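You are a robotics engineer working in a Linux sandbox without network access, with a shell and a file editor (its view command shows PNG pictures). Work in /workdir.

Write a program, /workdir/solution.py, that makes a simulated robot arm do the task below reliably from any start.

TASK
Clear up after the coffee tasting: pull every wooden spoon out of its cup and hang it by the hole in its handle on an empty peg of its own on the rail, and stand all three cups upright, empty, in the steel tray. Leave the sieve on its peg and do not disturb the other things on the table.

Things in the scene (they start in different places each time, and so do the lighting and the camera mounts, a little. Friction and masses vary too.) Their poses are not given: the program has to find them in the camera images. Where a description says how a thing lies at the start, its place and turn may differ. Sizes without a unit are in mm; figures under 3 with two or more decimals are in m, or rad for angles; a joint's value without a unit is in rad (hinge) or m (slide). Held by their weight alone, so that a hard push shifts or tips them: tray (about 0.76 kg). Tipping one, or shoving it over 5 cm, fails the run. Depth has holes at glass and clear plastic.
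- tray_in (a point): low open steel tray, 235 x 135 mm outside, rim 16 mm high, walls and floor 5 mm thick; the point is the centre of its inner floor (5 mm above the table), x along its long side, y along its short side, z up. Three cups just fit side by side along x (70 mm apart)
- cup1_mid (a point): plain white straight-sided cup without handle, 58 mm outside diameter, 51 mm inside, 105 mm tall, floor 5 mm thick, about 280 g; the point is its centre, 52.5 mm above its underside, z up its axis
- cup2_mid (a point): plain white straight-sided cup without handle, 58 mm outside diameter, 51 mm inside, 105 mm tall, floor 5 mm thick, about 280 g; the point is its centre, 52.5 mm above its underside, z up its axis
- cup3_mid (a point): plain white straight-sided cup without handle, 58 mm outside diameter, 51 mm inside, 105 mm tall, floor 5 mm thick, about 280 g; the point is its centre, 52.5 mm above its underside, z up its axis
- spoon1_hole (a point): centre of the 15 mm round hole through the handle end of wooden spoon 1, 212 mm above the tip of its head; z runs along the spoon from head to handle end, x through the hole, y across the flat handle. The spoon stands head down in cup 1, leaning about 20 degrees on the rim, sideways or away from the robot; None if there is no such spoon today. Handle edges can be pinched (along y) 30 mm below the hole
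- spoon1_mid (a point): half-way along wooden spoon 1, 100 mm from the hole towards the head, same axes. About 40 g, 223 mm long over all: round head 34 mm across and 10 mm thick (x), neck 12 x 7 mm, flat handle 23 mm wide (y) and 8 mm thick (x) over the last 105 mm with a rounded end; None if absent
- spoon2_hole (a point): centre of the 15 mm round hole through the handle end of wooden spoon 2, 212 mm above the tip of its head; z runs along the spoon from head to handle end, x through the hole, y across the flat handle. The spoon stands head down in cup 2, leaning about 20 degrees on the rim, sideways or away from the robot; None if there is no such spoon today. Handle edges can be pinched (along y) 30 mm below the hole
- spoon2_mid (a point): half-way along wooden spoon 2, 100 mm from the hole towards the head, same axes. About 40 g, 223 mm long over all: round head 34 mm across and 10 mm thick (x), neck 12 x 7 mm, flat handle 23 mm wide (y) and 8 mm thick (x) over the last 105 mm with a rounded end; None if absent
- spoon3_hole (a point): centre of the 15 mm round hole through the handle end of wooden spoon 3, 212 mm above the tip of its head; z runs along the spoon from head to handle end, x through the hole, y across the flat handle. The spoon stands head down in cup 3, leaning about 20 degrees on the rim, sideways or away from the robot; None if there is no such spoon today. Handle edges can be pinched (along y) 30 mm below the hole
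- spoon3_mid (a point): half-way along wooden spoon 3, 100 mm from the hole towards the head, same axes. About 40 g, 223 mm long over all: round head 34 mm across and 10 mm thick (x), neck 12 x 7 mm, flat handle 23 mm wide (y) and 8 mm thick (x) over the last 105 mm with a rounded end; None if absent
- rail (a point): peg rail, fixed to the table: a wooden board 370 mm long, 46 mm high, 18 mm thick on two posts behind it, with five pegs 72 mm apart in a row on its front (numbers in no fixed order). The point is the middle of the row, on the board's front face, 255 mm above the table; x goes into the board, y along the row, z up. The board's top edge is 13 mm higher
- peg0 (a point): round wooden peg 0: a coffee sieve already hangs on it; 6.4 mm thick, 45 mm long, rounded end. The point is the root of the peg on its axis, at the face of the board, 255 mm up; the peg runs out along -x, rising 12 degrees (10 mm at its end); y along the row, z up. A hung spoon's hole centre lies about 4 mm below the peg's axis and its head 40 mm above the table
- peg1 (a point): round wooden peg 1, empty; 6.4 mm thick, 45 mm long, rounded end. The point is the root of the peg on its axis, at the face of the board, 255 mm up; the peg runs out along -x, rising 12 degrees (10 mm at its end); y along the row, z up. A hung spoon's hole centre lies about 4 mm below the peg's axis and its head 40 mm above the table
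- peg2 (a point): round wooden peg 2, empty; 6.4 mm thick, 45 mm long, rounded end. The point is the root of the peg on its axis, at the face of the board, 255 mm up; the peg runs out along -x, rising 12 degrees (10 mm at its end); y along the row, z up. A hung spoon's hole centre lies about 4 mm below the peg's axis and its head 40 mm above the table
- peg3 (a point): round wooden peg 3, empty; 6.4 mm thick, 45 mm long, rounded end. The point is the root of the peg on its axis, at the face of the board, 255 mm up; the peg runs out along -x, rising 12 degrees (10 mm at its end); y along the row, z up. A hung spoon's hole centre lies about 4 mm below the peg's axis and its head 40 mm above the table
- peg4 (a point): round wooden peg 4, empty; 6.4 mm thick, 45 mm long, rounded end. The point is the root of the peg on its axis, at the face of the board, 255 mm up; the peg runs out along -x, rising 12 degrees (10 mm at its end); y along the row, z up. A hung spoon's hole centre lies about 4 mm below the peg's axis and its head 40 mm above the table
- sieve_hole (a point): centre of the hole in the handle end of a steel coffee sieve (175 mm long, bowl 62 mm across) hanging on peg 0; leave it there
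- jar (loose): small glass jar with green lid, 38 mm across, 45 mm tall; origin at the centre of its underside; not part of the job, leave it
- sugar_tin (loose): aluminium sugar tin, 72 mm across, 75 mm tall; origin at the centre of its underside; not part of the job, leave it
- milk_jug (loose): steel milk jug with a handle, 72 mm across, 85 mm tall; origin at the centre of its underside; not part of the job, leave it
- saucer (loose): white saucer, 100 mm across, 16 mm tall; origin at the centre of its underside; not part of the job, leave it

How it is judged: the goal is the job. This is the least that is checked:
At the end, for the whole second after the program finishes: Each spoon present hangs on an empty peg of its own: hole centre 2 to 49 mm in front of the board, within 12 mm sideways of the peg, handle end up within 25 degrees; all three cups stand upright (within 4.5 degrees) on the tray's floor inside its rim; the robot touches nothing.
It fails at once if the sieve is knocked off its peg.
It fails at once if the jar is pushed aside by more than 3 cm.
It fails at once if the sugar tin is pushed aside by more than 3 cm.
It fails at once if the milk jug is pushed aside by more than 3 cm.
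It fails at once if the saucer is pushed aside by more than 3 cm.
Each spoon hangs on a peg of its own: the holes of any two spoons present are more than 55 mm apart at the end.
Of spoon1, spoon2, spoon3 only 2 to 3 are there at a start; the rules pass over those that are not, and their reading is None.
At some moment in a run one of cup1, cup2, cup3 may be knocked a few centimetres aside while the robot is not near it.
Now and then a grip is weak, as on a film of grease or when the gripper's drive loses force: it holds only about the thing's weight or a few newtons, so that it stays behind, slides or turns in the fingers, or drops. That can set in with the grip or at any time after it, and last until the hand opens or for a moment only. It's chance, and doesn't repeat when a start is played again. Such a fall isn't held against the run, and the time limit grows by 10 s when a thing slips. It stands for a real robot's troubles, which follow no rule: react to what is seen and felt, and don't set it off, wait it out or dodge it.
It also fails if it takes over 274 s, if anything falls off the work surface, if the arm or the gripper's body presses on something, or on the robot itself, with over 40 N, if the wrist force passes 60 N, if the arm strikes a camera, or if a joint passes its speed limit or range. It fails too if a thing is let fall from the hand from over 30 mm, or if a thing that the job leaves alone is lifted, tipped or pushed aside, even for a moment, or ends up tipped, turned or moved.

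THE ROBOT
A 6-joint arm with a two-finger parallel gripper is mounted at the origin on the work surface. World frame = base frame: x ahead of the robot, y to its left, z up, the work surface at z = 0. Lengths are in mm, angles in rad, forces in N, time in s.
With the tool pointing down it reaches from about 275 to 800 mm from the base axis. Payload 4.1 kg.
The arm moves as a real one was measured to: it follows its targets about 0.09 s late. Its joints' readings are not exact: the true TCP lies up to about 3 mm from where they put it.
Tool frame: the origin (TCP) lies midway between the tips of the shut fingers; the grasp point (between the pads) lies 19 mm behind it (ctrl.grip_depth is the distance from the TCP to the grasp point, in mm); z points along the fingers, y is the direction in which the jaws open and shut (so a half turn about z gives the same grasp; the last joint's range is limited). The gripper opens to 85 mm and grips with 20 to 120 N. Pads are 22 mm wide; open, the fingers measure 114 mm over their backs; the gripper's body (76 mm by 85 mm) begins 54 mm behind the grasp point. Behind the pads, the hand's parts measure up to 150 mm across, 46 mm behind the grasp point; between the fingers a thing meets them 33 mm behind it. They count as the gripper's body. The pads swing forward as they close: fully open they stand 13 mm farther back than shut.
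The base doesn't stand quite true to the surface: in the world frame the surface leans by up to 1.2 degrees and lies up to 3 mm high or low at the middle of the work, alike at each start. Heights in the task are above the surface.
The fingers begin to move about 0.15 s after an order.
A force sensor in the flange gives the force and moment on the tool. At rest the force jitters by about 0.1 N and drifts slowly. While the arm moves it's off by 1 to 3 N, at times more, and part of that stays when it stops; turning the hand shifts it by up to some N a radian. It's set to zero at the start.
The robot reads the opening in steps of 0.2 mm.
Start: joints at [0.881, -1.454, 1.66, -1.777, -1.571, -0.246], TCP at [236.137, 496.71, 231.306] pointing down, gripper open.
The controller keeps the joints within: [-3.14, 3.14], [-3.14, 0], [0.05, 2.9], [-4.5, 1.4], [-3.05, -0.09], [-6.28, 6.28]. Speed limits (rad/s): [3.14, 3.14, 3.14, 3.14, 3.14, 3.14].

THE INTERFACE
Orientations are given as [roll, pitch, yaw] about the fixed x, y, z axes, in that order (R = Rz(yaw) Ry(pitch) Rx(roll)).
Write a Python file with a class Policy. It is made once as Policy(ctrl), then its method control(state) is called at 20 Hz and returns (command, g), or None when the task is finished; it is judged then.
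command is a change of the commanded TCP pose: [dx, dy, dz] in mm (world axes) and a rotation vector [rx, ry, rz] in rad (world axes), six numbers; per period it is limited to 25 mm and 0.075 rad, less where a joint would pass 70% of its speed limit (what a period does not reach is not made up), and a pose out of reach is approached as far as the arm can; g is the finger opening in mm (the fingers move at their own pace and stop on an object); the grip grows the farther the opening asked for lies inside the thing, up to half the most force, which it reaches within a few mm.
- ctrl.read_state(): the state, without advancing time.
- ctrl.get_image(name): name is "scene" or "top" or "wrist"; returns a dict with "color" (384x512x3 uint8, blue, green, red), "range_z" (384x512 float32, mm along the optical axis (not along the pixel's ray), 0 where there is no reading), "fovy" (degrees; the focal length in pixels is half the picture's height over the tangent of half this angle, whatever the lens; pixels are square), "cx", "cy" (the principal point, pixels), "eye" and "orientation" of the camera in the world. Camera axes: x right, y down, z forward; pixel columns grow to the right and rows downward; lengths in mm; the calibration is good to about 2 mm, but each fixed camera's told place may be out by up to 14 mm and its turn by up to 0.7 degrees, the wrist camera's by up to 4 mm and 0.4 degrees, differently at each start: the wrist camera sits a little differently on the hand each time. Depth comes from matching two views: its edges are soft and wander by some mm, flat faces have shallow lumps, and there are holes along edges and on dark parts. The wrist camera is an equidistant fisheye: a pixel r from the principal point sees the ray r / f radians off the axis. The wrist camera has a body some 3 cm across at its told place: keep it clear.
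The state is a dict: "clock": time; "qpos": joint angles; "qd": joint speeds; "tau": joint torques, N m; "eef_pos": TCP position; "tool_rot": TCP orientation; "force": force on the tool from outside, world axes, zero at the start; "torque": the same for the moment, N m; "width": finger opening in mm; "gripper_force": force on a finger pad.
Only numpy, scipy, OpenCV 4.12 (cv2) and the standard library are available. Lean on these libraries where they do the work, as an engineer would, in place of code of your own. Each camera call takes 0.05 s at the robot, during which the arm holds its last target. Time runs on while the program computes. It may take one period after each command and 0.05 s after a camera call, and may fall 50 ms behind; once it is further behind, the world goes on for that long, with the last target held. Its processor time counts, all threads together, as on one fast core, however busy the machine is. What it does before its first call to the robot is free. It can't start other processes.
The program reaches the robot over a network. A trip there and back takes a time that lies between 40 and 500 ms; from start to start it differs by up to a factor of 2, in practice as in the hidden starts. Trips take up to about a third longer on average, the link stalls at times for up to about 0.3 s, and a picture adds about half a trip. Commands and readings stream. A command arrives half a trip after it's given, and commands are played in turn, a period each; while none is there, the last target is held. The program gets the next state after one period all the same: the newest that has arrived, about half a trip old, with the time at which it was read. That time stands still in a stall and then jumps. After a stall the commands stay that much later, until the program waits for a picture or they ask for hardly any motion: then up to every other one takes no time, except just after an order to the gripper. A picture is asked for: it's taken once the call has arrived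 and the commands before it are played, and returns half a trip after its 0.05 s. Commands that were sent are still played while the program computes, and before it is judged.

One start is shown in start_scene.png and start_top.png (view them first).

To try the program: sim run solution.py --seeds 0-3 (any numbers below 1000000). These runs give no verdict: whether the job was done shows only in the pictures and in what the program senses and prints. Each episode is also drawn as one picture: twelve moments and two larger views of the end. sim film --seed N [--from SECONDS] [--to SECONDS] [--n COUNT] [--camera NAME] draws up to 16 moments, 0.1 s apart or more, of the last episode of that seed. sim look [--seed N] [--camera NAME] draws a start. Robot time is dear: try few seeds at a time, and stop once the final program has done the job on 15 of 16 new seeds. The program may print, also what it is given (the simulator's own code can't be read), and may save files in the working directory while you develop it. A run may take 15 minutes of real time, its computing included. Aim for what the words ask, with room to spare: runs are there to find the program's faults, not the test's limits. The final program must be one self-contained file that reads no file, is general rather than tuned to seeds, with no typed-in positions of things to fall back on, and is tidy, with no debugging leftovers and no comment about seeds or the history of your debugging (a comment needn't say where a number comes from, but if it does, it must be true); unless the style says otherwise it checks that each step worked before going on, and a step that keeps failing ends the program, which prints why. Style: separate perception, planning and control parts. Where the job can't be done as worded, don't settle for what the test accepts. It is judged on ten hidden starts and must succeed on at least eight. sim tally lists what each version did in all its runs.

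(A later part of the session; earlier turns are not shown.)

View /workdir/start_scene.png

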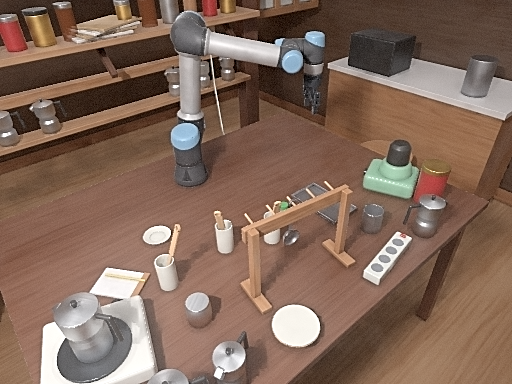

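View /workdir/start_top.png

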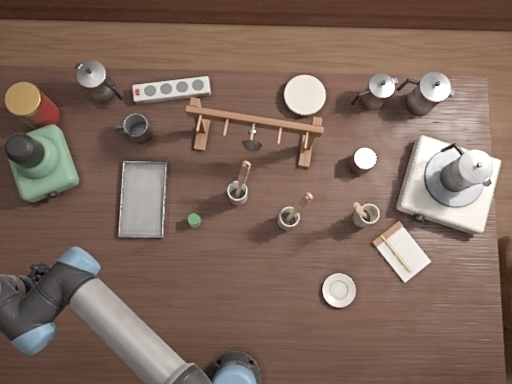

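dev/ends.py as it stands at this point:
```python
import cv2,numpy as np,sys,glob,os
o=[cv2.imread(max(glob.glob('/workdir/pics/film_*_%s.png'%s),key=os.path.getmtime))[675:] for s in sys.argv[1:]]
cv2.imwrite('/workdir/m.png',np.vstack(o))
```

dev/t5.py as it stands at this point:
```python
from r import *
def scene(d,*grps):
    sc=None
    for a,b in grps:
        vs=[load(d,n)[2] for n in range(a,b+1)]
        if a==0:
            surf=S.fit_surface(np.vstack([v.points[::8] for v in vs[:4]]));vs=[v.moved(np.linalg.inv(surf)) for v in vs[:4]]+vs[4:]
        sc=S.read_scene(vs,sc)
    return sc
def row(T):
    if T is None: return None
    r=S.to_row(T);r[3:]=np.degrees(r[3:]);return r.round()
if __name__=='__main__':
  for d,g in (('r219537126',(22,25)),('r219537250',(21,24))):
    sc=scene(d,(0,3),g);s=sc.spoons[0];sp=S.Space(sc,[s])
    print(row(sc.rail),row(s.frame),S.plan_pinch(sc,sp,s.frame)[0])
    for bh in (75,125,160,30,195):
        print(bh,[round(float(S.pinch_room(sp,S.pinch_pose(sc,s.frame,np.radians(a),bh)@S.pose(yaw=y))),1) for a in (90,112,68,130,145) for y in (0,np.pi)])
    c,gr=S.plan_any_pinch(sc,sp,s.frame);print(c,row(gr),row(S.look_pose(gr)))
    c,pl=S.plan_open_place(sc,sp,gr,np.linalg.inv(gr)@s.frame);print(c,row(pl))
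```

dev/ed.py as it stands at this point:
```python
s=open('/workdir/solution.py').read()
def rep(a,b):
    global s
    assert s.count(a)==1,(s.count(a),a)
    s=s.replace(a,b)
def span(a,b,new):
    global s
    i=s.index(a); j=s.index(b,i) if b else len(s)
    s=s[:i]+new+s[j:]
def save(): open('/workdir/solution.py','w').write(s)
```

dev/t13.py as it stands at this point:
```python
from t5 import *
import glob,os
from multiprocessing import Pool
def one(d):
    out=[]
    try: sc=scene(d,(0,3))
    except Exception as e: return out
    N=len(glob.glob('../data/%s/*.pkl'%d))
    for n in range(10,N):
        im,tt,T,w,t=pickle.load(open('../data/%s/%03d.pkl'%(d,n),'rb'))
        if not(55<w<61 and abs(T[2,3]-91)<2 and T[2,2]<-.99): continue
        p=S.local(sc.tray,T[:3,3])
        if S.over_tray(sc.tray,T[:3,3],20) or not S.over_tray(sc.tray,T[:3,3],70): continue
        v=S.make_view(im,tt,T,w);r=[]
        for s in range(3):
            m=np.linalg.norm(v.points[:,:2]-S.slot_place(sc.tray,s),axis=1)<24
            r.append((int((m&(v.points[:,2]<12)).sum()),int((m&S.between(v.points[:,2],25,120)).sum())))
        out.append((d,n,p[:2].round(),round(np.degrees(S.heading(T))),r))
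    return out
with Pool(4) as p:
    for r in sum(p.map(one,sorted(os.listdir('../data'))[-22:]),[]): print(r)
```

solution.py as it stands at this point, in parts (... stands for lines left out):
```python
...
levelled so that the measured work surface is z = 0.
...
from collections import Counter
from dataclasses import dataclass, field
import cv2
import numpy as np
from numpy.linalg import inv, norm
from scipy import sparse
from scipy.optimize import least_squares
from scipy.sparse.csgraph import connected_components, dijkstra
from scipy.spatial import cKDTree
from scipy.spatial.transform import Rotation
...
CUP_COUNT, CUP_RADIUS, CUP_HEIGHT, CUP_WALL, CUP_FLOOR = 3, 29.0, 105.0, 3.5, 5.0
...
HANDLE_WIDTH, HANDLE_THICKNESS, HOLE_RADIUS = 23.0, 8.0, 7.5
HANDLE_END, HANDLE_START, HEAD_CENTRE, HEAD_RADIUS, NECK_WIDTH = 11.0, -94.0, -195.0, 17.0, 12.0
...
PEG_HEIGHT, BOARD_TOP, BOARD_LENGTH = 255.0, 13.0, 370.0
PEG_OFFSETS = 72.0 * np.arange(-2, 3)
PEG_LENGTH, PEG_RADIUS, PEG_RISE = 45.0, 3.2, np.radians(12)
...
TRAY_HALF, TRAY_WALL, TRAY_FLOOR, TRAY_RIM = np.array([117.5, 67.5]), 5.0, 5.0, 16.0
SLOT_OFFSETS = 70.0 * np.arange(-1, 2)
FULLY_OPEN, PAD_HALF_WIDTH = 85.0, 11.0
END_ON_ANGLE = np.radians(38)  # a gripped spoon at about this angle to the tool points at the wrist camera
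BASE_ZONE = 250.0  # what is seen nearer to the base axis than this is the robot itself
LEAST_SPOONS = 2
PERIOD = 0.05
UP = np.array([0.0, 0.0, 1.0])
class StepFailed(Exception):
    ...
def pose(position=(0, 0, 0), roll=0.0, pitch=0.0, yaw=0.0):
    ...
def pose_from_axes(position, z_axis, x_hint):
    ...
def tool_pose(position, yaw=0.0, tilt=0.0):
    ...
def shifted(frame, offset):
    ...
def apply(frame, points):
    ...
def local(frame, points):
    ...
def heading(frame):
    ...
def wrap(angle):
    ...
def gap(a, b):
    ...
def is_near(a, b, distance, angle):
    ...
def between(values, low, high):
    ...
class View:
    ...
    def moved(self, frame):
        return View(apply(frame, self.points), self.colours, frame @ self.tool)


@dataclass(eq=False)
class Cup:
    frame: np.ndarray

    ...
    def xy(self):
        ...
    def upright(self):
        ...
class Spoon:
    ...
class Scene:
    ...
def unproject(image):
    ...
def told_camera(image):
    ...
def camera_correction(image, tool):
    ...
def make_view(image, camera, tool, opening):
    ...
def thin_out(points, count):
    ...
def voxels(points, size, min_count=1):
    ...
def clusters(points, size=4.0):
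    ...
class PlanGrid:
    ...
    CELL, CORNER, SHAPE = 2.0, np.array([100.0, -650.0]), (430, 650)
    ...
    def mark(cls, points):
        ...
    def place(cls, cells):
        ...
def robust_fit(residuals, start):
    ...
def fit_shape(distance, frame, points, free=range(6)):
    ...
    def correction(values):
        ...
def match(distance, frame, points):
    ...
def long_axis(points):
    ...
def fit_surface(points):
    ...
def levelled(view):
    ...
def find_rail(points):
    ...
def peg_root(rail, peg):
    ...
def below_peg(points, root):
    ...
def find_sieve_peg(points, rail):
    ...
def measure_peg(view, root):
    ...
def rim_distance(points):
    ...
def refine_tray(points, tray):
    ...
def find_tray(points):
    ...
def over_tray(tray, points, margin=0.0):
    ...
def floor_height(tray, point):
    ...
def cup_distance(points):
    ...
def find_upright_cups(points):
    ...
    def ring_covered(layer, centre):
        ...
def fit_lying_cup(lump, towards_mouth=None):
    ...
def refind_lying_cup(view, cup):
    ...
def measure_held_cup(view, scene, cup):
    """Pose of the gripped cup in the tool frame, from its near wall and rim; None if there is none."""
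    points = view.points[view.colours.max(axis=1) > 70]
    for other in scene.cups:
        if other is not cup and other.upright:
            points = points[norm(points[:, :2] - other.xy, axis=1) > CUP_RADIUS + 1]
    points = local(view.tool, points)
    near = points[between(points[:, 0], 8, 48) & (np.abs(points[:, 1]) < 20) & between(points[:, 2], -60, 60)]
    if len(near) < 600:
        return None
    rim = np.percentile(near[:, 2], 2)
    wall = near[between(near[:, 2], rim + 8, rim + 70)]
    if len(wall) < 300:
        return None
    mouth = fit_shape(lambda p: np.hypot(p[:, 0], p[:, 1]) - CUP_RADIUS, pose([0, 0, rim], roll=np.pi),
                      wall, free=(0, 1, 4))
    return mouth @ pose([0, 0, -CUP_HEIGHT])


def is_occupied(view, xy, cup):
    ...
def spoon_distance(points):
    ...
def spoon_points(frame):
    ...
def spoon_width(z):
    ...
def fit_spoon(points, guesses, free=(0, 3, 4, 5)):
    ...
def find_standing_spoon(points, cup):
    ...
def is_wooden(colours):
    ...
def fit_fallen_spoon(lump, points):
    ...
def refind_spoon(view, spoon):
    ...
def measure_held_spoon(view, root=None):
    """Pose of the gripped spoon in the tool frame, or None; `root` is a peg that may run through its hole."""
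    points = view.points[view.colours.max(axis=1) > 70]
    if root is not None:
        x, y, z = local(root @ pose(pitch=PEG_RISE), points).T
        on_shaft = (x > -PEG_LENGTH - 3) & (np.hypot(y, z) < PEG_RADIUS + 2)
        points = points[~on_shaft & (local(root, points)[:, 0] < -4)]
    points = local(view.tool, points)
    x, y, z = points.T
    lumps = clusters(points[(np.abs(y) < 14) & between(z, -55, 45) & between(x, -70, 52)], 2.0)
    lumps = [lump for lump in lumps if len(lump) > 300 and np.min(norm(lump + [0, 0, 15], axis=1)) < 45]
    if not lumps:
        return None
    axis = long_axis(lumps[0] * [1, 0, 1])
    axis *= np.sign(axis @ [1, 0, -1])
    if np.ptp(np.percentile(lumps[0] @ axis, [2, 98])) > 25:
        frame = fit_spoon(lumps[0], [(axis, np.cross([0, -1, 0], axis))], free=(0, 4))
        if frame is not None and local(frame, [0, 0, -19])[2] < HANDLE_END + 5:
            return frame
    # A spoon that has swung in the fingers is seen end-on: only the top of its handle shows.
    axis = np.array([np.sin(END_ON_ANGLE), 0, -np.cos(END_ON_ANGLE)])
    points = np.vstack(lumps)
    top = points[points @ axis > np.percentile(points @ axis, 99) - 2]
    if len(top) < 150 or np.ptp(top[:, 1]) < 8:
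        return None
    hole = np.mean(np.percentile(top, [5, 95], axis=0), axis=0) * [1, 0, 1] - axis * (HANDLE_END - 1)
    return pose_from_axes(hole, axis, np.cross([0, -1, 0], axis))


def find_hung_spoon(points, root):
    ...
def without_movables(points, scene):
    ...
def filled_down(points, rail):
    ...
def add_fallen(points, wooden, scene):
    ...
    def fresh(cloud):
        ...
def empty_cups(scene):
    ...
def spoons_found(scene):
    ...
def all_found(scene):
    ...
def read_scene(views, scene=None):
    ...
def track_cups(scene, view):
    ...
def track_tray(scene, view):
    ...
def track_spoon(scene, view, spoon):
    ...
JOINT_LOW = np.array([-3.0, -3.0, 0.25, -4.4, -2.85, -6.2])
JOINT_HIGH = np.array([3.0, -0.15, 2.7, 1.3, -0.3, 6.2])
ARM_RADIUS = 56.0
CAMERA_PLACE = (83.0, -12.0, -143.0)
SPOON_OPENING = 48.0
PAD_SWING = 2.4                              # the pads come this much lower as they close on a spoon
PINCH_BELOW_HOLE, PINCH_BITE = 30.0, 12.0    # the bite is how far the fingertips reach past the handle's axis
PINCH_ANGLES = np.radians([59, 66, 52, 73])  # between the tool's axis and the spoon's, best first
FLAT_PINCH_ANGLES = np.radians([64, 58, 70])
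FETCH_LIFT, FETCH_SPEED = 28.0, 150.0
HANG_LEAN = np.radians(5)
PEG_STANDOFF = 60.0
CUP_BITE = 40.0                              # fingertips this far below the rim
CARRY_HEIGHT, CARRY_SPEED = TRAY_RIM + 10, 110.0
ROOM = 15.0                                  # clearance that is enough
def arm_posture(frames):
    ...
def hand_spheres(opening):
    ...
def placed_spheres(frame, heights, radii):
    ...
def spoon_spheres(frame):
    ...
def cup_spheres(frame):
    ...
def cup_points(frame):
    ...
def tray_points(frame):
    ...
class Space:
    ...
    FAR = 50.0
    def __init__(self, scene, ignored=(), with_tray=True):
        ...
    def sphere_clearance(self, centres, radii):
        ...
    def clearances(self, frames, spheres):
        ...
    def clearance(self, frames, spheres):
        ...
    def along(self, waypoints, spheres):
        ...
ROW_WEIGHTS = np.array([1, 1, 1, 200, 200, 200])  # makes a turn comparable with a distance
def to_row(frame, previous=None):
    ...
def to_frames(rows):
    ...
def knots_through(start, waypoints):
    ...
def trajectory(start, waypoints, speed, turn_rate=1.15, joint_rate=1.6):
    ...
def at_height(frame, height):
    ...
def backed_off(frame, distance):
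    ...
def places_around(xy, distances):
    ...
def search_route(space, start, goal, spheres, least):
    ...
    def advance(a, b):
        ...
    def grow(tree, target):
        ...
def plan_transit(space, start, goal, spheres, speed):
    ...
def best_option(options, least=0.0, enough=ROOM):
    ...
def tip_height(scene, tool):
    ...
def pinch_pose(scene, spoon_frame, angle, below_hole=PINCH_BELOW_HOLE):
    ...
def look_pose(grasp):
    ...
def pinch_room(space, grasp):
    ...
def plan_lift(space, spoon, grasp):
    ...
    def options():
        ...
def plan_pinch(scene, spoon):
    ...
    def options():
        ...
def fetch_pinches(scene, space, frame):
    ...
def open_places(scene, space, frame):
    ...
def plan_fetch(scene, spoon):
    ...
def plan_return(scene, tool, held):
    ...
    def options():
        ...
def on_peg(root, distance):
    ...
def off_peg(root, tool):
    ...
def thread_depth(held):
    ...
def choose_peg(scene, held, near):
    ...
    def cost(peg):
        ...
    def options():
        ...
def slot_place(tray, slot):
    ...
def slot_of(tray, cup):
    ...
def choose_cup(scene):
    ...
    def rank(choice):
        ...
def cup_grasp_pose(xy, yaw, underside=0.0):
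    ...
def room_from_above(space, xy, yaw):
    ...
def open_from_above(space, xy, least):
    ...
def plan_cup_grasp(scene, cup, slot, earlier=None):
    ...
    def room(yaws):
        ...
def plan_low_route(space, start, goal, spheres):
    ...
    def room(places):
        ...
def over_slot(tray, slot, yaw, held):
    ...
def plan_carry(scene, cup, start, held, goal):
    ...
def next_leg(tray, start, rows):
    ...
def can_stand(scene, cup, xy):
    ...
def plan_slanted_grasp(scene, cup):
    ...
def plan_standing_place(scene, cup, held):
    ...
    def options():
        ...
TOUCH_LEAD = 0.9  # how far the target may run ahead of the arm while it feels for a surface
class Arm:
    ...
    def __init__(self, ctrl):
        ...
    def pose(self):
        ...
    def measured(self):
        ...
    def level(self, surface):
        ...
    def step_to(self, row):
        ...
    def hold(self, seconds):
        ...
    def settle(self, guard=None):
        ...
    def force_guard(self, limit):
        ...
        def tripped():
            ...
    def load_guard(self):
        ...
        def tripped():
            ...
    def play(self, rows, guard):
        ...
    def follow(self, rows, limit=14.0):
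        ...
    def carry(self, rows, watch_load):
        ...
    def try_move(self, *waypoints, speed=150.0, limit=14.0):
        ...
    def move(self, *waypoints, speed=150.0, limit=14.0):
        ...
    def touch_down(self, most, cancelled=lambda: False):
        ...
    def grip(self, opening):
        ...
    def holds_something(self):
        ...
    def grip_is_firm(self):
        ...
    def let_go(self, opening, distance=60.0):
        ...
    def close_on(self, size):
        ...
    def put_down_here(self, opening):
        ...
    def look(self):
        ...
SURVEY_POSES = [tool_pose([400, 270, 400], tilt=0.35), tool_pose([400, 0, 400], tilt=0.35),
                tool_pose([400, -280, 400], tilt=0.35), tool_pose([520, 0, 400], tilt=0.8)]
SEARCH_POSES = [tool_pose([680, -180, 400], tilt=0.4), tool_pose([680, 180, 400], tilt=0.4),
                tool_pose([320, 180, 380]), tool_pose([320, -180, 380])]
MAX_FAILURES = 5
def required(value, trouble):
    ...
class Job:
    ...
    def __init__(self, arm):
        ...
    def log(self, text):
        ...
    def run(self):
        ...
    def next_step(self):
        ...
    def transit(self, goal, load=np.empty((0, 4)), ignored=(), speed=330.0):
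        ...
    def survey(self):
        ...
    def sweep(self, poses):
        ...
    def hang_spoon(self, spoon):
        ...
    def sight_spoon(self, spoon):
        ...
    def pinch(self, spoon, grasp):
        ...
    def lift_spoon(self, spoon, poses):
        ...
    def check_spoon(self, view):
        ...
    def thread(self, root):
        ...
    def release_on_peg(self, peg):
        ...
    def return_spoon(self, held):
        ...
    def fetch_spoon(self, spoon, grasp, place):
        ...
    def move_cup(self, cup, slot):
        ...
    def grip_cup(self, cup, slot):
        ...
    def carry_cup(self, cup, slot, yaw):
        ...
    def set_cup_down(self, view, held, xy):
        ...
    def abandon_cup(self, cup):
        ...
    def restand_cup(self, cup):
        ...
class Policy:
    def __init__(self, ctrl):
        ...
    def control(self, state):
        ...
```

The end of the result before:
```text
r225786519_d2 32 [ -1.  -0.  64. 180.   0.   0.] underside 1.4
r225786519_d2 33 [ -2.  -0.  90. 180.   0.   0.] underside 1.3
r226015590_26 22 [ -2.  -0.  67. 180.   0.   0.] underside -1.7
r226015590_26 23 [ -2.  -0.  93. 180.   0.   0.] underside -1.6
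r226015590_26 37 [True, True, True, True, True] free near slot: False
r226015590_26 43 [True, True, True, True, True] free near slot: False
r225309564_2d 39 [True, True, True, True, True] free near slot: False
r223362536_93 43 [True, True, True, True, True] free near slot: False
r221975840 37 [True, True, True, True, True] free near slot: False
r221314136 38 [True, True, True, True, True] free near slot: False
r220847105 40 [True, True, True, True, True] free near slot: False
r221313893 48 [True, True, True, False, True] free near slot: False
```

```bash
cd /workdir && md5sum solution.py && sim run solution.py --seeds 300-303 && python3 dev/ends.py 300 301 302 303
```

View /workdir/m.png

```text
a428ecf8e0d8196cf923a3399955439d  solution.py
seed 300: ran (114.42 s, 1.75 s of it while the program computed)
  peaks (forces smoothed over 0.04 s; joint_speed as a share of its limit): {'wrist_N': 10.51, 'joint_speed': 0.51}
  printed:
       7.8 s  survey: 0 of 3 cups in the tray, 0 of 3 spoons hung, 0 things fallen
      21.0 s  spoon hung, 26 mm in front of the board
      34.9 s  spoon hung, 26 mm in front of the board
      49.1 s  spoon hung, 25 mm in front of the board
      66.1 s  cup placed, 1.2 mm from the middle of its place
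      84.5 s  cup placed, 1.8 mm from the middle of its place
     105.0 s  cup placed, 1.9 mm from the middle of its place
     112.7 s  survey: 3 of 3 cups in the tray, 3 of 3 spoons hung, 0 things fallen
     112.7 s  done: the spoons hang on the rail and the cups stand in the tray
seed 301: ran (98.67 s, 1.74 s of it while the program computed)
  peaks (forces smoothed over 0.04 s; joint_speed as a share of its limit): {'wrist_N': 9.12, 'joint_speed': 0.52}
  printed:
       7.5 s  survey: 0 of 3 cups in the tray, 0 of 2 spoons hung, 0 things fallen
      20.2 s  spoon hung, 25 mm in front of the board
      33.2 s  spoon hung, 26 mm in front of the board
      51.0 s  cup placed, 2.4 mm from the middle of its place
      68.1 s  cup placed, 1.6 mm from the middle of its place
      90.2 s  cup placed, 1.5 mm from the middle of its place
      97.1 s  survey: 3 of 3 cups in the tray, 2 of 2 spoons hung, 0 things fallen
      97.1 s  done: the spoons hang on the rail and the cups stand in the tray
seed 302: ran (107.89 s, 1.37 s of it while the program computed)
  peaks (forces smoothed over 0.04 s; joint_speed as a share of its limit): {'wrist_N': 10.65, 'joint_speed': 0.53}
  printed:
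       7.7 s  survey: 0 of 3 cups in the tray, 0 of 3 spoons hung, 0 things fallen
      21.2 s  spoon hung, 25 mm in front of the board
      35.9 s  spoon hung, 24 mm in front of the board
      47.7 s  spoon hung, 24 mm in front of the board
      62.2 s  cup placed, 1.6 mm from the middle of its place
      79.1 s  cup placed, 1.8 mm from the middle of its place
      99.1 s  cup placed, 1.6 mm from the middle of its place
     106.2 s  survey: 3 of 3 cups in the tray, 3 of 3 spoons hung, 0 things fallen
     106.2 s  done: the spoons hang on the rail and the cups stand in the tray
seed 303: ran (125.05 s, 2.25 s of it while the program computed)
  peaks (forces smoothed over 0.04 s; joint_speed as a share of its limit): {'wrist_N': 10.07, 'joint_speed': 0.5}
  printed:
       7.9 s  survey: 0 of 3 cups in the tray, 0 of 3 spoons hung, 0 things fallen
      21.0 s  spoon hung, 27 mm in front of the board
      32.1 s  spoon hung, 27 mm in front of the board
      45.2 s  spoon hung, 27 mm in front of the board
      60.3 s  move cup failed: the cup does not stand in its place in the tray
      67.6 s  survey: 0 of 3 cups in the tray, 3 of 3 spoons hung, 0 things fallen
      79.1 s  cup placed, 1.9 mm from the middle of its place
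      96.2 s  cup placed, 1.4 mm from the middle of its place
     116.3 s  cup placed, 1.5 mm from the middle of its place
     123.3 s  survey: 3 of 3 cups in the tray, 3 of 3 spoons hung, 0 things fallen
     123.3 s  done: the spoons hang on the rail and the cups stand in the tray
seed 300 drawn, picture: /workdir/pics/film_58_300.png
seed 301 drawn, picture: /workdir/pics/film_58_301.png
seed 302 drawn, picture: /workdir/pics/film_58_302.png
seed 303 drawn, picture: /workdir/pics/film_58_303.png
4 run
```

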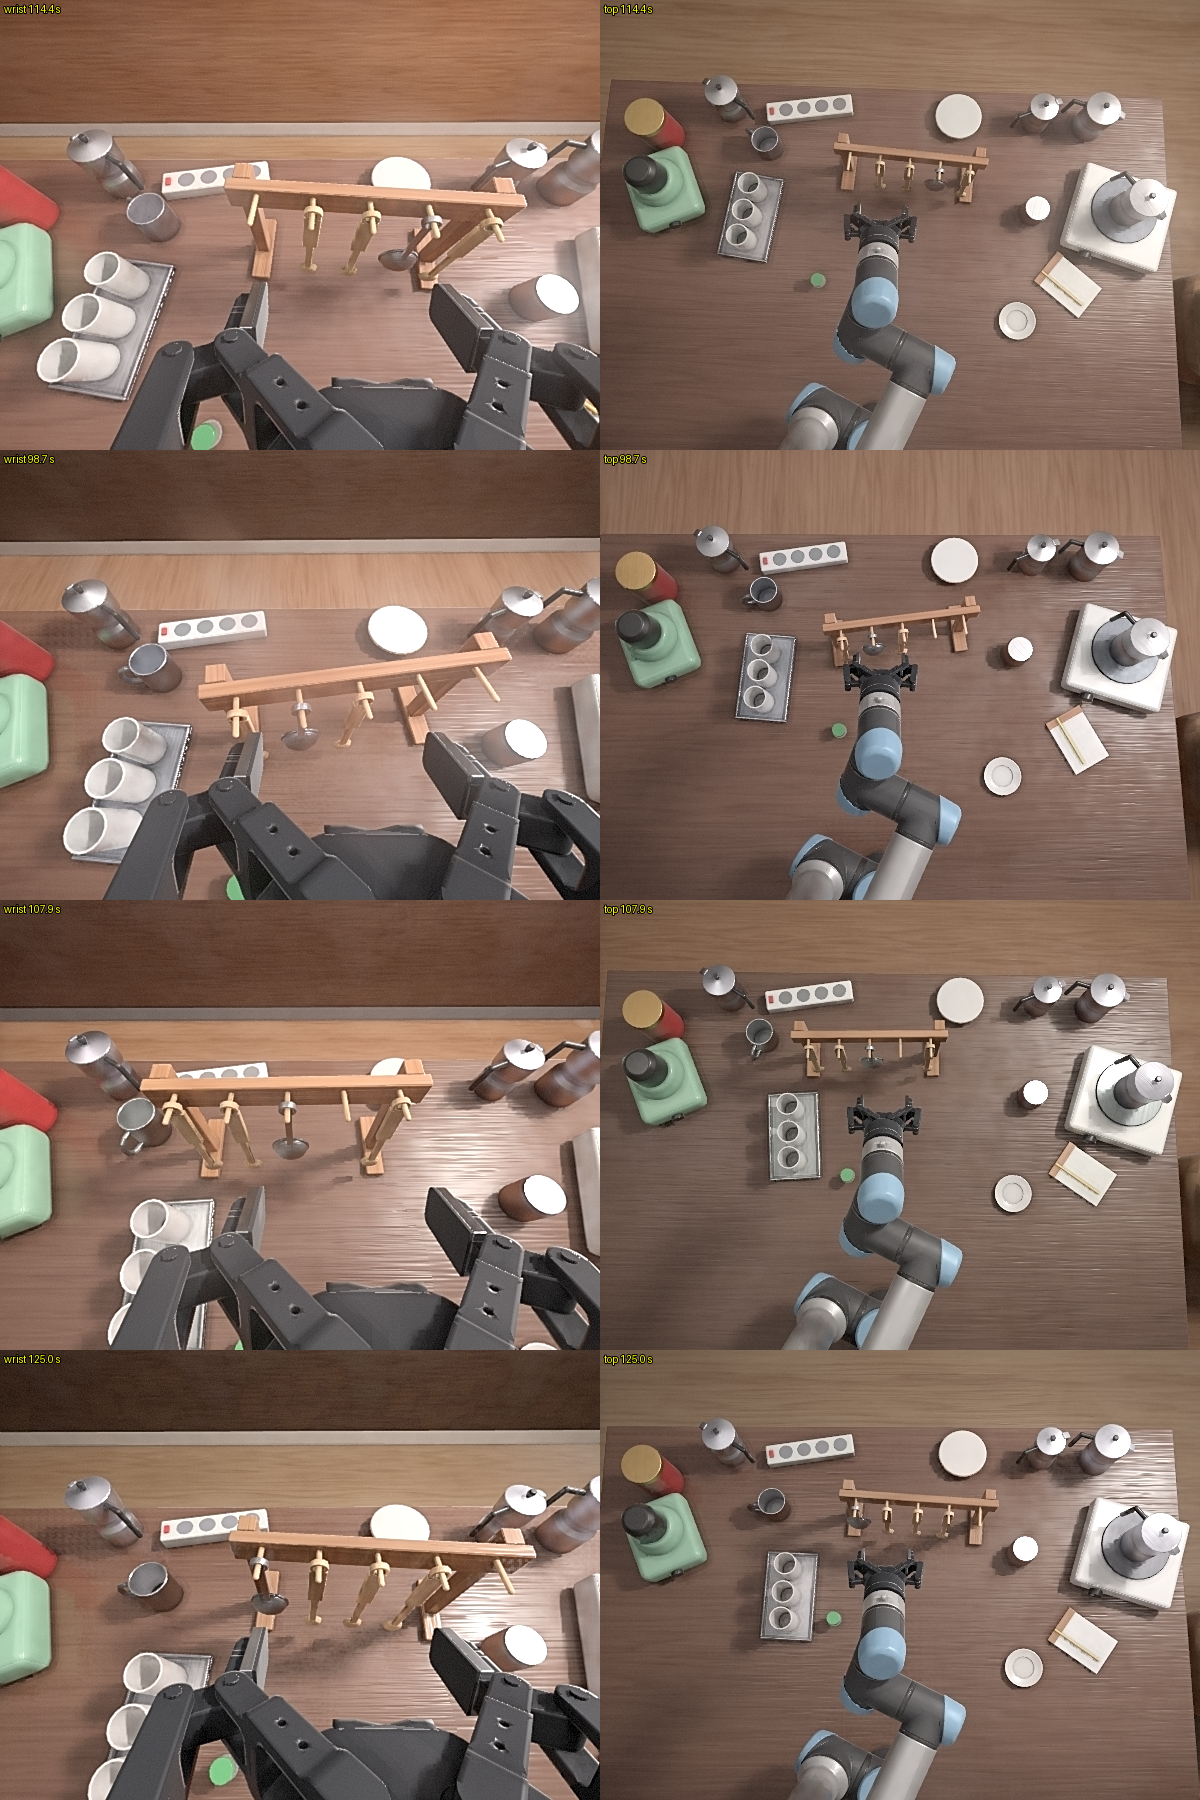

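```bash
cd /workdir && sim film --seed 303 --from 58 --to 61.3 --n 12 --camera wrist; sim tally | tail -1
```

```bash
cd /workdir && cp $(ls -t pics/part_*_303.png | head -1) m.png
```

View /workdir/m.png

```text
picture: /workdir/pics/part_7_303.png
version 20, solution.py as it stands: 4 runs, on seeds 300-303; peak wrist force 11 N, highest fall 0 mm, largest shift of a thing to be left alone 0 mm
```

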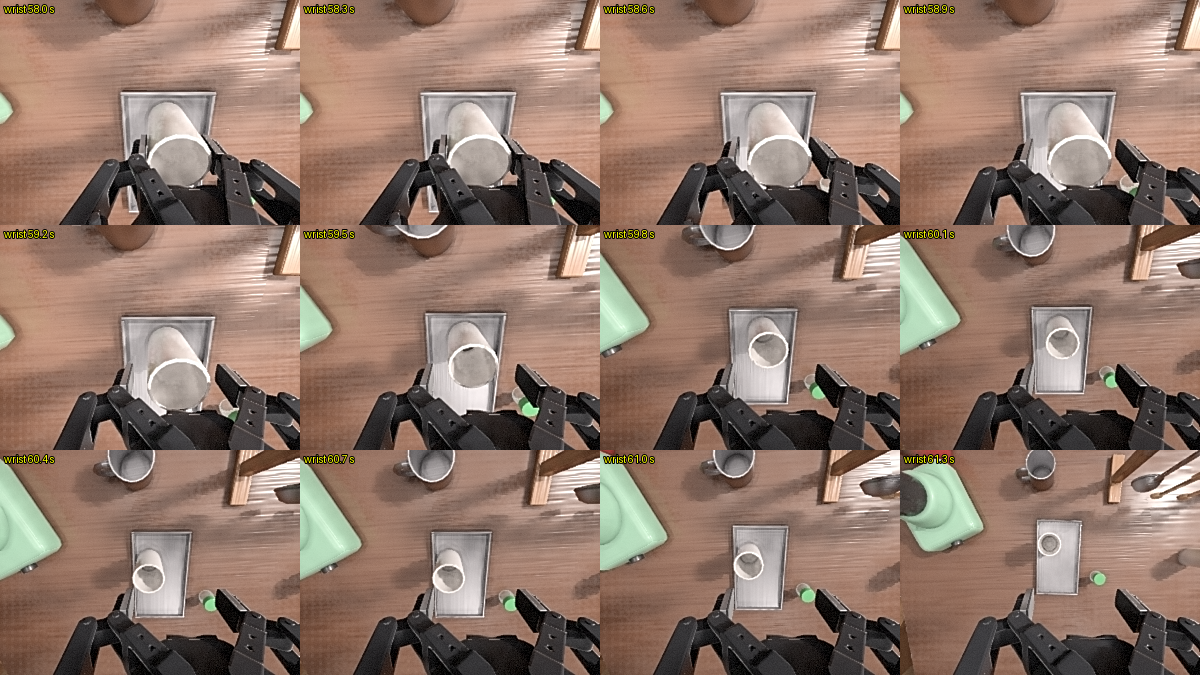

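```bash
cd /workdir && sim run solution.py --seeds 304-307 && python3 dev/ends.py 304 305 306 307
```

View /workdir/m.png

```text
seed 304: ran (104.13 s, 1.67 s of it while the program computed)
  peaks (forces smoothed over 0.04 s; joint_speed as a share of its limit): {'wrist_N': 10.5, 'joint_speed': 0.5}
  printed:
       8.2 s  survey: 0 of 3 cups in the tray, 0 of 2 spoons hung, 0 things fallen
      20.3 s  spoon hung, 26 mm in front of the board
      33.3 s  spoon hung, 26 mm in front of the board
      53.4 s  cup placed, 1.6 mm from the middle of its place
      73.9 s  cup placed, 1.8 mm from the middle of its place
      95.0 s  cup placed, 1.9 mm from the middle of its place
     102.4 s  survey: 3 of 3 cups in the tray, 2 of 2 spoons hung, 0 things fallen
     102.4 s  done: the spoons hang on the rail and the cups stand in the tray
seed 305: ran (107.53 s, 1.64 s of it while the program computed)
  peaks (forces smoothed over 0.04 s; joint_speed as a share of its limit): {'wrist_N': 9.93, 'joint_speed': 0.52}
  printed:
       7.9 s  survey: 0 of 3 cups in the tray, 0 of 2 spoons hung, 0 things fallen
      20.8 s  spoon hung, 25 mm in front of the board
      34.8 s  spoon hung, 25 mm in front of the board
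      52.6 s  cup placed, 2.3 mm from the middle of its place
      74.7 s  cup placed, 0.9 mm from the middle of its place
      96.3 s  cup placed, 2.0 mm from the middle of its place
     105.8 s  survey: 3 of 3 cups in the tray, 2 of 2 spoons hung, 0 things fallen
     105.8 s  done: the spoons hang on the rail and the cups stand in the tray
seed 306: ran (108.73 s, 1.42 s of it while the program computed)
  peaks (forces smoothed over 0.04 s; joint_speed as a share of its limit): {'wrist_N': 12.43, 'joint_speed': 0.53}
  printed:
       7.8 s  survey: 0 of 3 cups in the tray, 0 of 2 spoons hung, 0 things fallen
      26.1 s  cup placed, 1.8 mm from the middle of its place
      39.7 s  cup stood in the open
      52.0 s  spoon hung, 25 mm in front of the board
      64.4 s  spoon hung, 25 mm in front of the board
      81.4 s  cup placed, 1.7 mm from the middle of its place
      99.9 s  cup placed, 2.4 mm from the middle of its place
     106.9 s  survey: 3 of 3 cups in the tray, 2 of 2 spoons hung, 0 things fallen
     106.9 s  done: the spoons hang on the rail and the cups stand in the tray
seed 307: ran (141.59 s, 1.89 s of it while the program computed)
  peaks (forces smoothed over 0.04 s; joint_speed as a share of its limit): {'wrist_N': 12.99, 'joint_speed': 0.52}
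  printed:
       7.7 s  survey: 0 of 3 cups in the tray, 0 of 3 spoons hung, 0 things fallen
      20.3 s  spoon hung, 26 mm in front of the board
      32.9 s  spoon hung, 26 mm in front of the board
      44.8 s  spoon hung, 27 mm in front of the board
      64.2 s  cup placed, 1.7 mm from the middle of its place
      83.5 s  cup placed, 1.2 mm from the middle of its place
      99.2 s  move cup failed: the cup is slipping in the fingers
     105.9 s  survey: 2 of 3 cups in the tray, 3 of 3 spoons hung, 0 things fallen
     114.0 s  move cup failed: the cup is slipping in the fingers
     120.7 s  survey: 2 of 3 cups in the tray, 3 of 3 spoons hung, 0 things fallen
     133.0 s  cup placed, 1.4 mm from the middle of its place
     140.0 s  survey: 3 of 3 cups in the tray, 3 of 3 spoons hung, 0 things fallen
     140.0 s  done: the spoons hang on the rail and the cups stand in the tray
seed 304 drawn, picture: /workdir/pics/film_62_304.png
seed 305 drawn, picture: /workdir/pics/film_62_305.png
seed 306 drawn, picture: /workdir/pics/film_62_306.png
seed 307 drawn, picture: /workdir/pics/film_62_307.png
4 run
```

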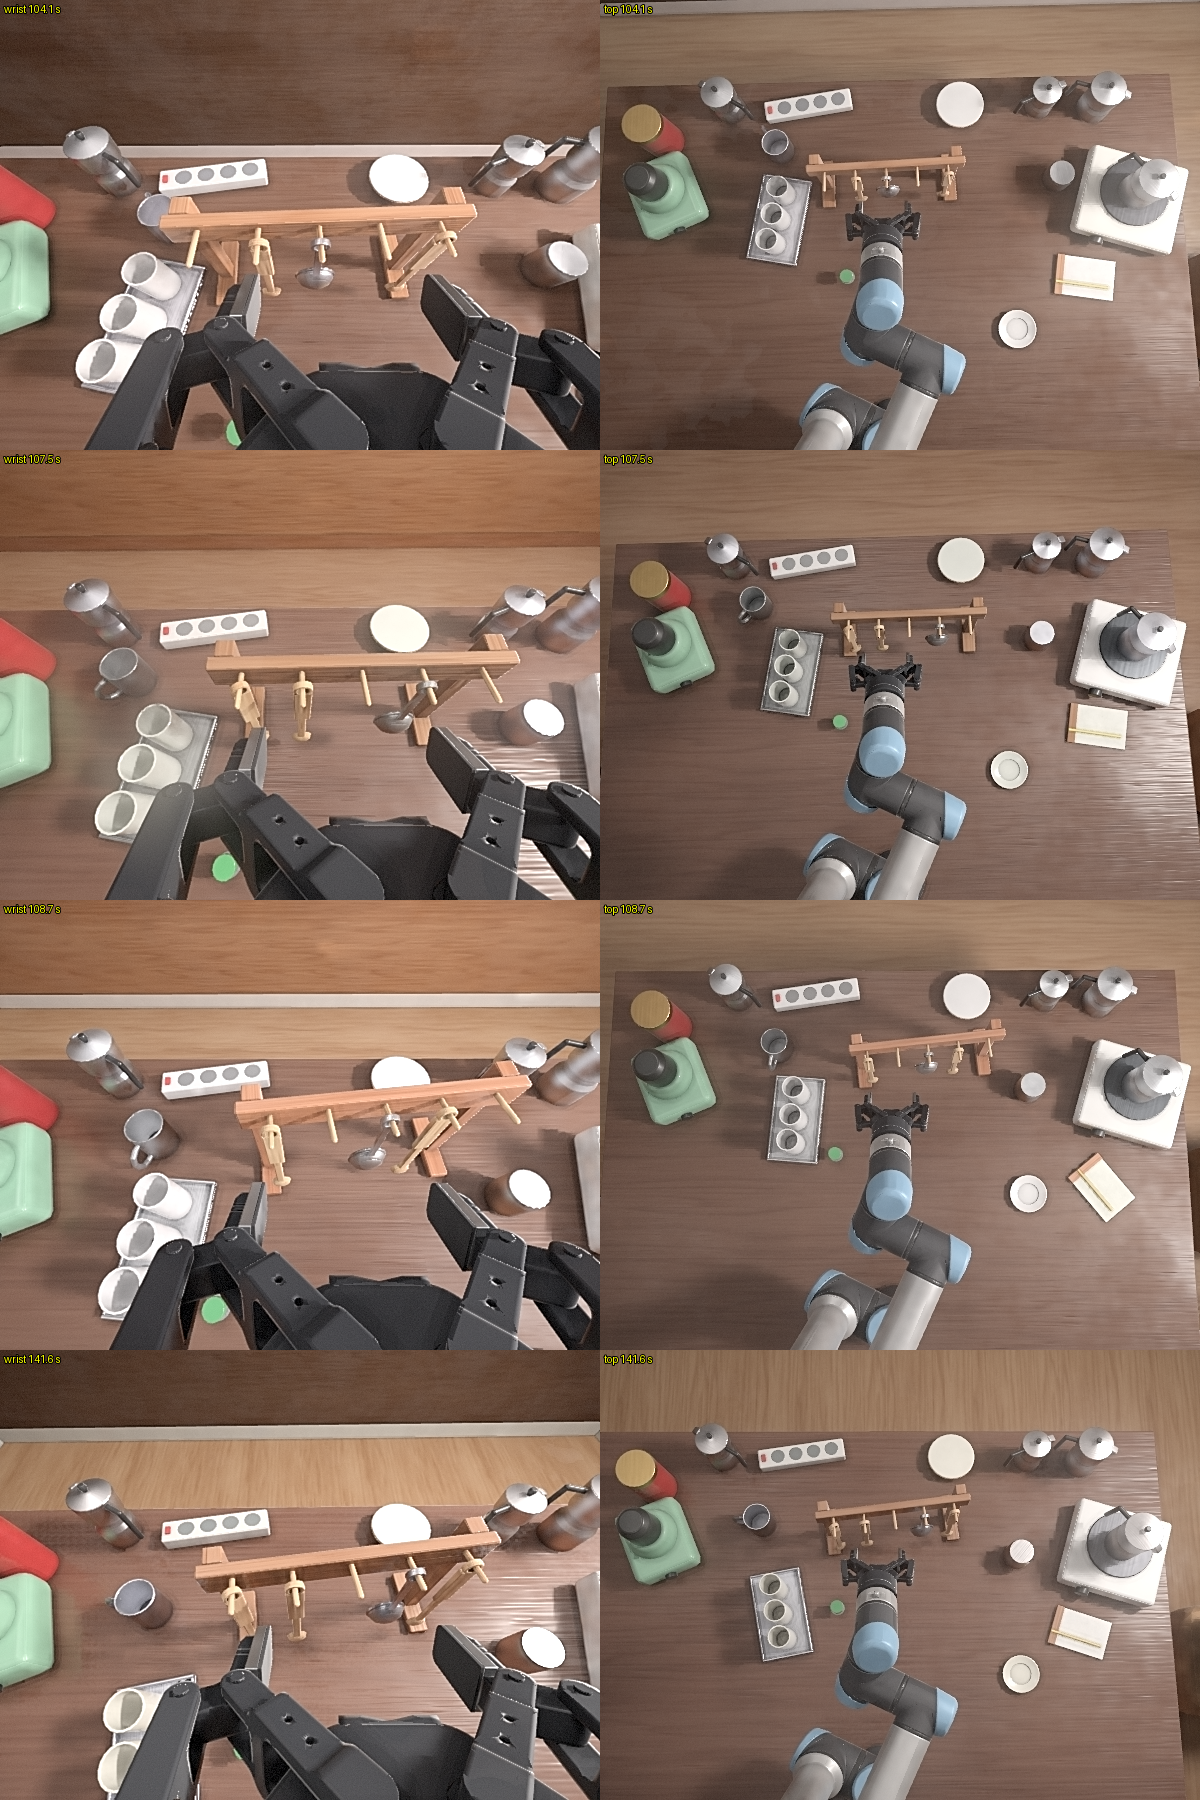

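```bash
cd /workdir && sim film --seed 307 --from 89 --to 98 --n 8 --camera wrist; sim film --seed 307 --from 108.5 --to 113 --n 8 --camera wrist; sim film --seed 306 --from 26 --to 47 --n 8 --camera wrist; sim tally | tail -1; python3 - <<'EOF'
import cv2,numpy as np,glob,os
f=sorted(glob.glob('/workdir/pics/part_*'),key=os.path.getmtime)[-3:]
cv2.imwrite('/workdir/m.png',np.vstack([cv2.imread(x) for x in f]))
EOF
```

View /workdir/m.png

```text
picture: /workdir/pics/part_8_307.png
picture: /workdir/pics/part_9_307.png
picture: /workdir/pics/part_10_306.png
version 20, solution.py as it stands: 8 runs, on seeds 300-307; peak wrist force 13 N, highest fall 1 mm, largest shift of a thing to be left alone 0 mm
```

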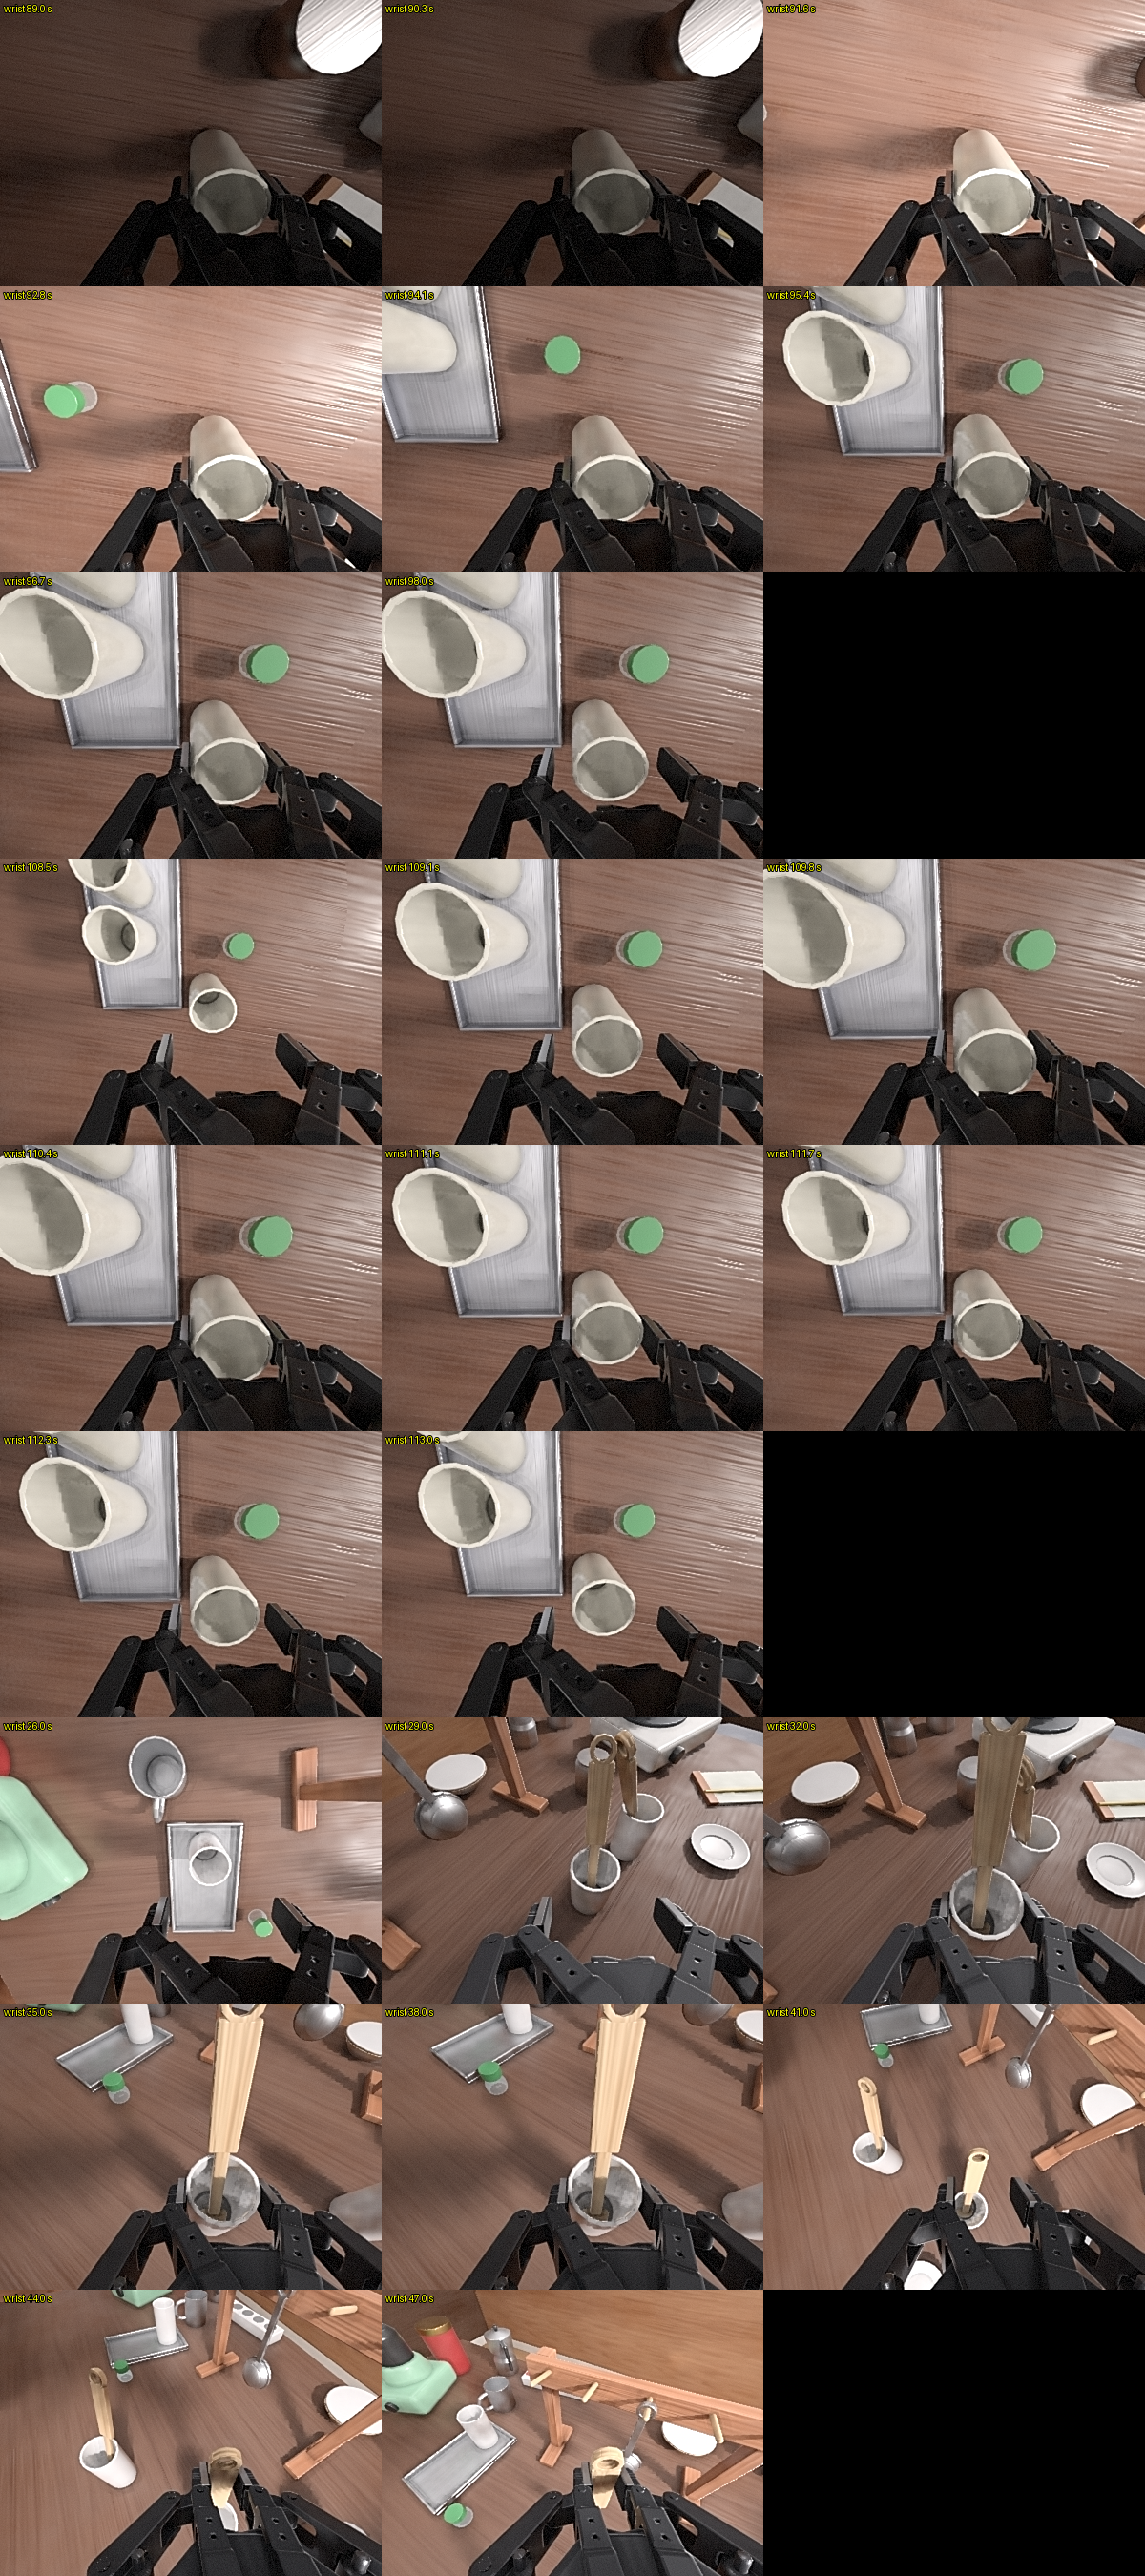

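```bash
cd /workdir/dev && cat > t15.py <<'EOF'
from t5 import *
import glob,os
from multiprocessing import Pool
im=cv2.imread('../pics/part_8_307.png').max(axis=2)
for name,x,y in (('dark',0,0),('normal',800,0)):
    t=im[y:y+300,x:x+400];print(name,'median',np.median(t[:170]),'wall',np.percentile(t[145:175,205:255],[10,50,90]),'finger',np.percentile(t[230:280,130:220],[10,50,90]))
def one(d):
    out=[]
    for f in sorted(glob.glob('../data/%s/*.pkl'%d))[4:]:
        im,tt,T,w,t=pickle.load(open(f,'rb'))
        kind='spoon' if 20<w<27 else 'cup' if 55<w<61 else None
        if not kind: continue
        v=S.make_view(im,tt,T,w);b=v.colours.max(axis=1);p=S.local(T,v.points)
        m=(np.abs(p[:,1])<8)&S.between(p[:,0],8,40)&S.between(p[:,2],-45,30)
        if m.sum()>100: out.append((kind=='cup',np.median(b),*np.percentile(b[m],[25,50]),np.mean(im['range_z']==0)))
    return out
with Pool(4) as p: R=np.array(sum(p.map(one,[d for d in os.listdir('../data') if d[0]=='r']),[]))
for k in (0,1):
    r=R[R[:,0]==k];print('cup' if k else 'spoon',len(r))
    for j,n in ((1,'median'),(2,'obj25'),(3,'obj50')): print(' ',n,np.percentile(r[:,j],[0,1,5,25,50,95]))
    print('  ratio25',np.percentile(r[:,2]/r[:,1],[0,1,5,25,50,95]))
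    print(r[np.argsort(r[:,1])[:4]])
EOF
python3 t15.py
```

```text
dark median 71.0 wall [ 66.  75. 113.] finger [ 0. 10. 64.]
normal median 195.0 wall [184. 192. 249.] finger [ 10.  45. 179.]
spoon 215
  median [ 90.   102.42 111.   131.5  154.   185.9 ]
  obj25 [ 74.    82.14  89.7  118.5  147.   235.3 ]
  obj50 [ 97.   100.56 114.7  164.5  198.   251.  ]
  ratio25 [0.58 0.66 0.7  0.83 1.01 1.4 ]
[[  0.    90.    83.   116.     0.05]
 [  0.   100.    74.   100.     0.04]
 [  0.   102.    91.   133.     0.04]
 [  0.   105.    97.   133.     0.04]]
cup 272
  median [ 87.   102.13 131.   145.75 157.   191.45]
  obj25 [104.   118.23 136.65 159.75 178.   220.45]
  obj50 [107.   122.23 147.   166.   186.5  232.45]
  ratio25 [0.85 0.88 0.93 1.02 1.07 1.45]
[[  1.    87.   123.   135.     0.03]
 [  1.    99.   106.   110.     0.02]
 [  1.   100.   104.   107.     0.02]
 [  1.   103.   109.   113.     0.03]]
```

```bash
cd /workdir/dev && grep -n "colours" ../solution.py && cp ../solution.py old_solution.py && cat > e_f.py <<'EOF'
from ed import *
rep('''        return View(apply(frame, self.points), self.colours, frame @ self.tool)
''','''        return View(apply(frame, self.points), self.colours, frame @ self.tool)

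    def light_points(self):
        """The points less those as dark as the black fingers, whatever the picture's exposure."""
        brightness = self.colours.max(axis=1)
        return self.points[brightness > 0.45 * np.median(brightness)]
''')
assert s.count('view.points[view.colours.max(axis=1) > 70]')==2
import ed
ed.s=ed.s.replace('view.points[view.colours.max(axis=1) > 70]','view.light_points()')
save()
EOF
python3 e_f.py && grep -n "light_points" ../solution.py && cat > t16.py <<'EOF'
from t5 import *
import old_solution as O, glob,os
from multiprocessing import Pool
class E: cups=[]
def one(d):
    out=[]
    for f in sorted(glob.glob('../data/%s/*.pkl'%d))[4:]:
        im,tt,T,w,t=pickle.load(open(f,'rb'))
        kind='spoon' if 20<w<27 else 'cup' if 55<w<61 else None
        if not kind: continue
        v=S.make_view(im,tt,T,w);dk=S.View(v.points,np.uint8(v.colours*0.35),v.tool)
        m=lambda M,v: M.measure_held_spoon(v) if kind=='spoon' else M.measure_held_cup(v,E,None)
        a,b,c,e=m(O,v),m(S,v),m(S,dk),m(O,dk)
        same=lambda a,b:(a is None and b is None) or (a is not None and b is not None and S.is_near(a,b,1,.02))
        out.append((f[8:],kind,same(a,b),same(a,c),same(a,e),row(a),row(b),row(c)))
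    return out
with Pool(4) as p: R=sum(p.map(one,[d for d in os.listdir('../data') if d[0]=='r']),[])
print(len(R),'new same',sum(r[2] for r in R),'new dark same',sum(r[3] for r in R),'old dark same',sum(r[4] for r in R))
for r in R:
    if not(r[2] and r[3]): print(r[0],r[1],*r[5:])
EOF
python3 t16.py
```

```text
108:    colours: np.ndarray
112:        return View(apply(frame, self.points), self.colours, frame @ self.tool)
148:    """Camera-frame points and colours of the fisheye picture, less the smeared pixels along depth edges."""
178:    points, colours = unproject(image)
184:    return View(apply(camera, points[keep]), colours[keep], tool)
429:    points = view.points[view.colours.max(axis=1) > 70]
519:def is_wooden(colours):
520:    hue, saturation, _ = cv2.cvtColor(colours[None], cv2.COLOR_BGR2HSV)[0].T
557:    points = view.points[view.colours.max(axis=1) > 70]
651:    points, colours = points[raised], np.vstack([view.colours for view in views])[raised]
662:        add_fallen(points, is_wooden(colours), scene)
114:    def light_points(self):
434:    points = view.light_points()
562:    points = view.light_points()
504 new same 499 new dark same 499 old dark same 232
r219537186/027.pkl spoon [ 26.  -1. -27. 180. -58.   0.] [ 40.  -0.  -8. 180. -50.   0.] [ 40.  -0.  -8. 180. -50.   0.]
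r220091741/035.pkl spoon [ 40.  -0.  -8. 180. -52.   0.] [ 26.  -0. -28. 180. -59.   0.] [ 26.  -0. -28. 180. -59.   0.]
r220091741/040.pkl spoon [ 40.  -0.  -7. 180. -52.   0.] [ 25.  -1. -28. 180. -58.   0.] [ 25.  -1. -28. 180. -58.   0.]
r220091536/022.pkl spoon [ 40.  -0.  -8. 180. -51.   0.] [ 26.  -1. -27. 180. -59.   0.] [ 26.  -1. -27. 180. -59.   0.]
r220091536/027.pkl spoon [ 40.  -0.  -8. 180. -51.   0.] [ 26.  -1. -27. 180. -58.   0.] [ 26.  -1. -27. 180. -58.   0.]
```

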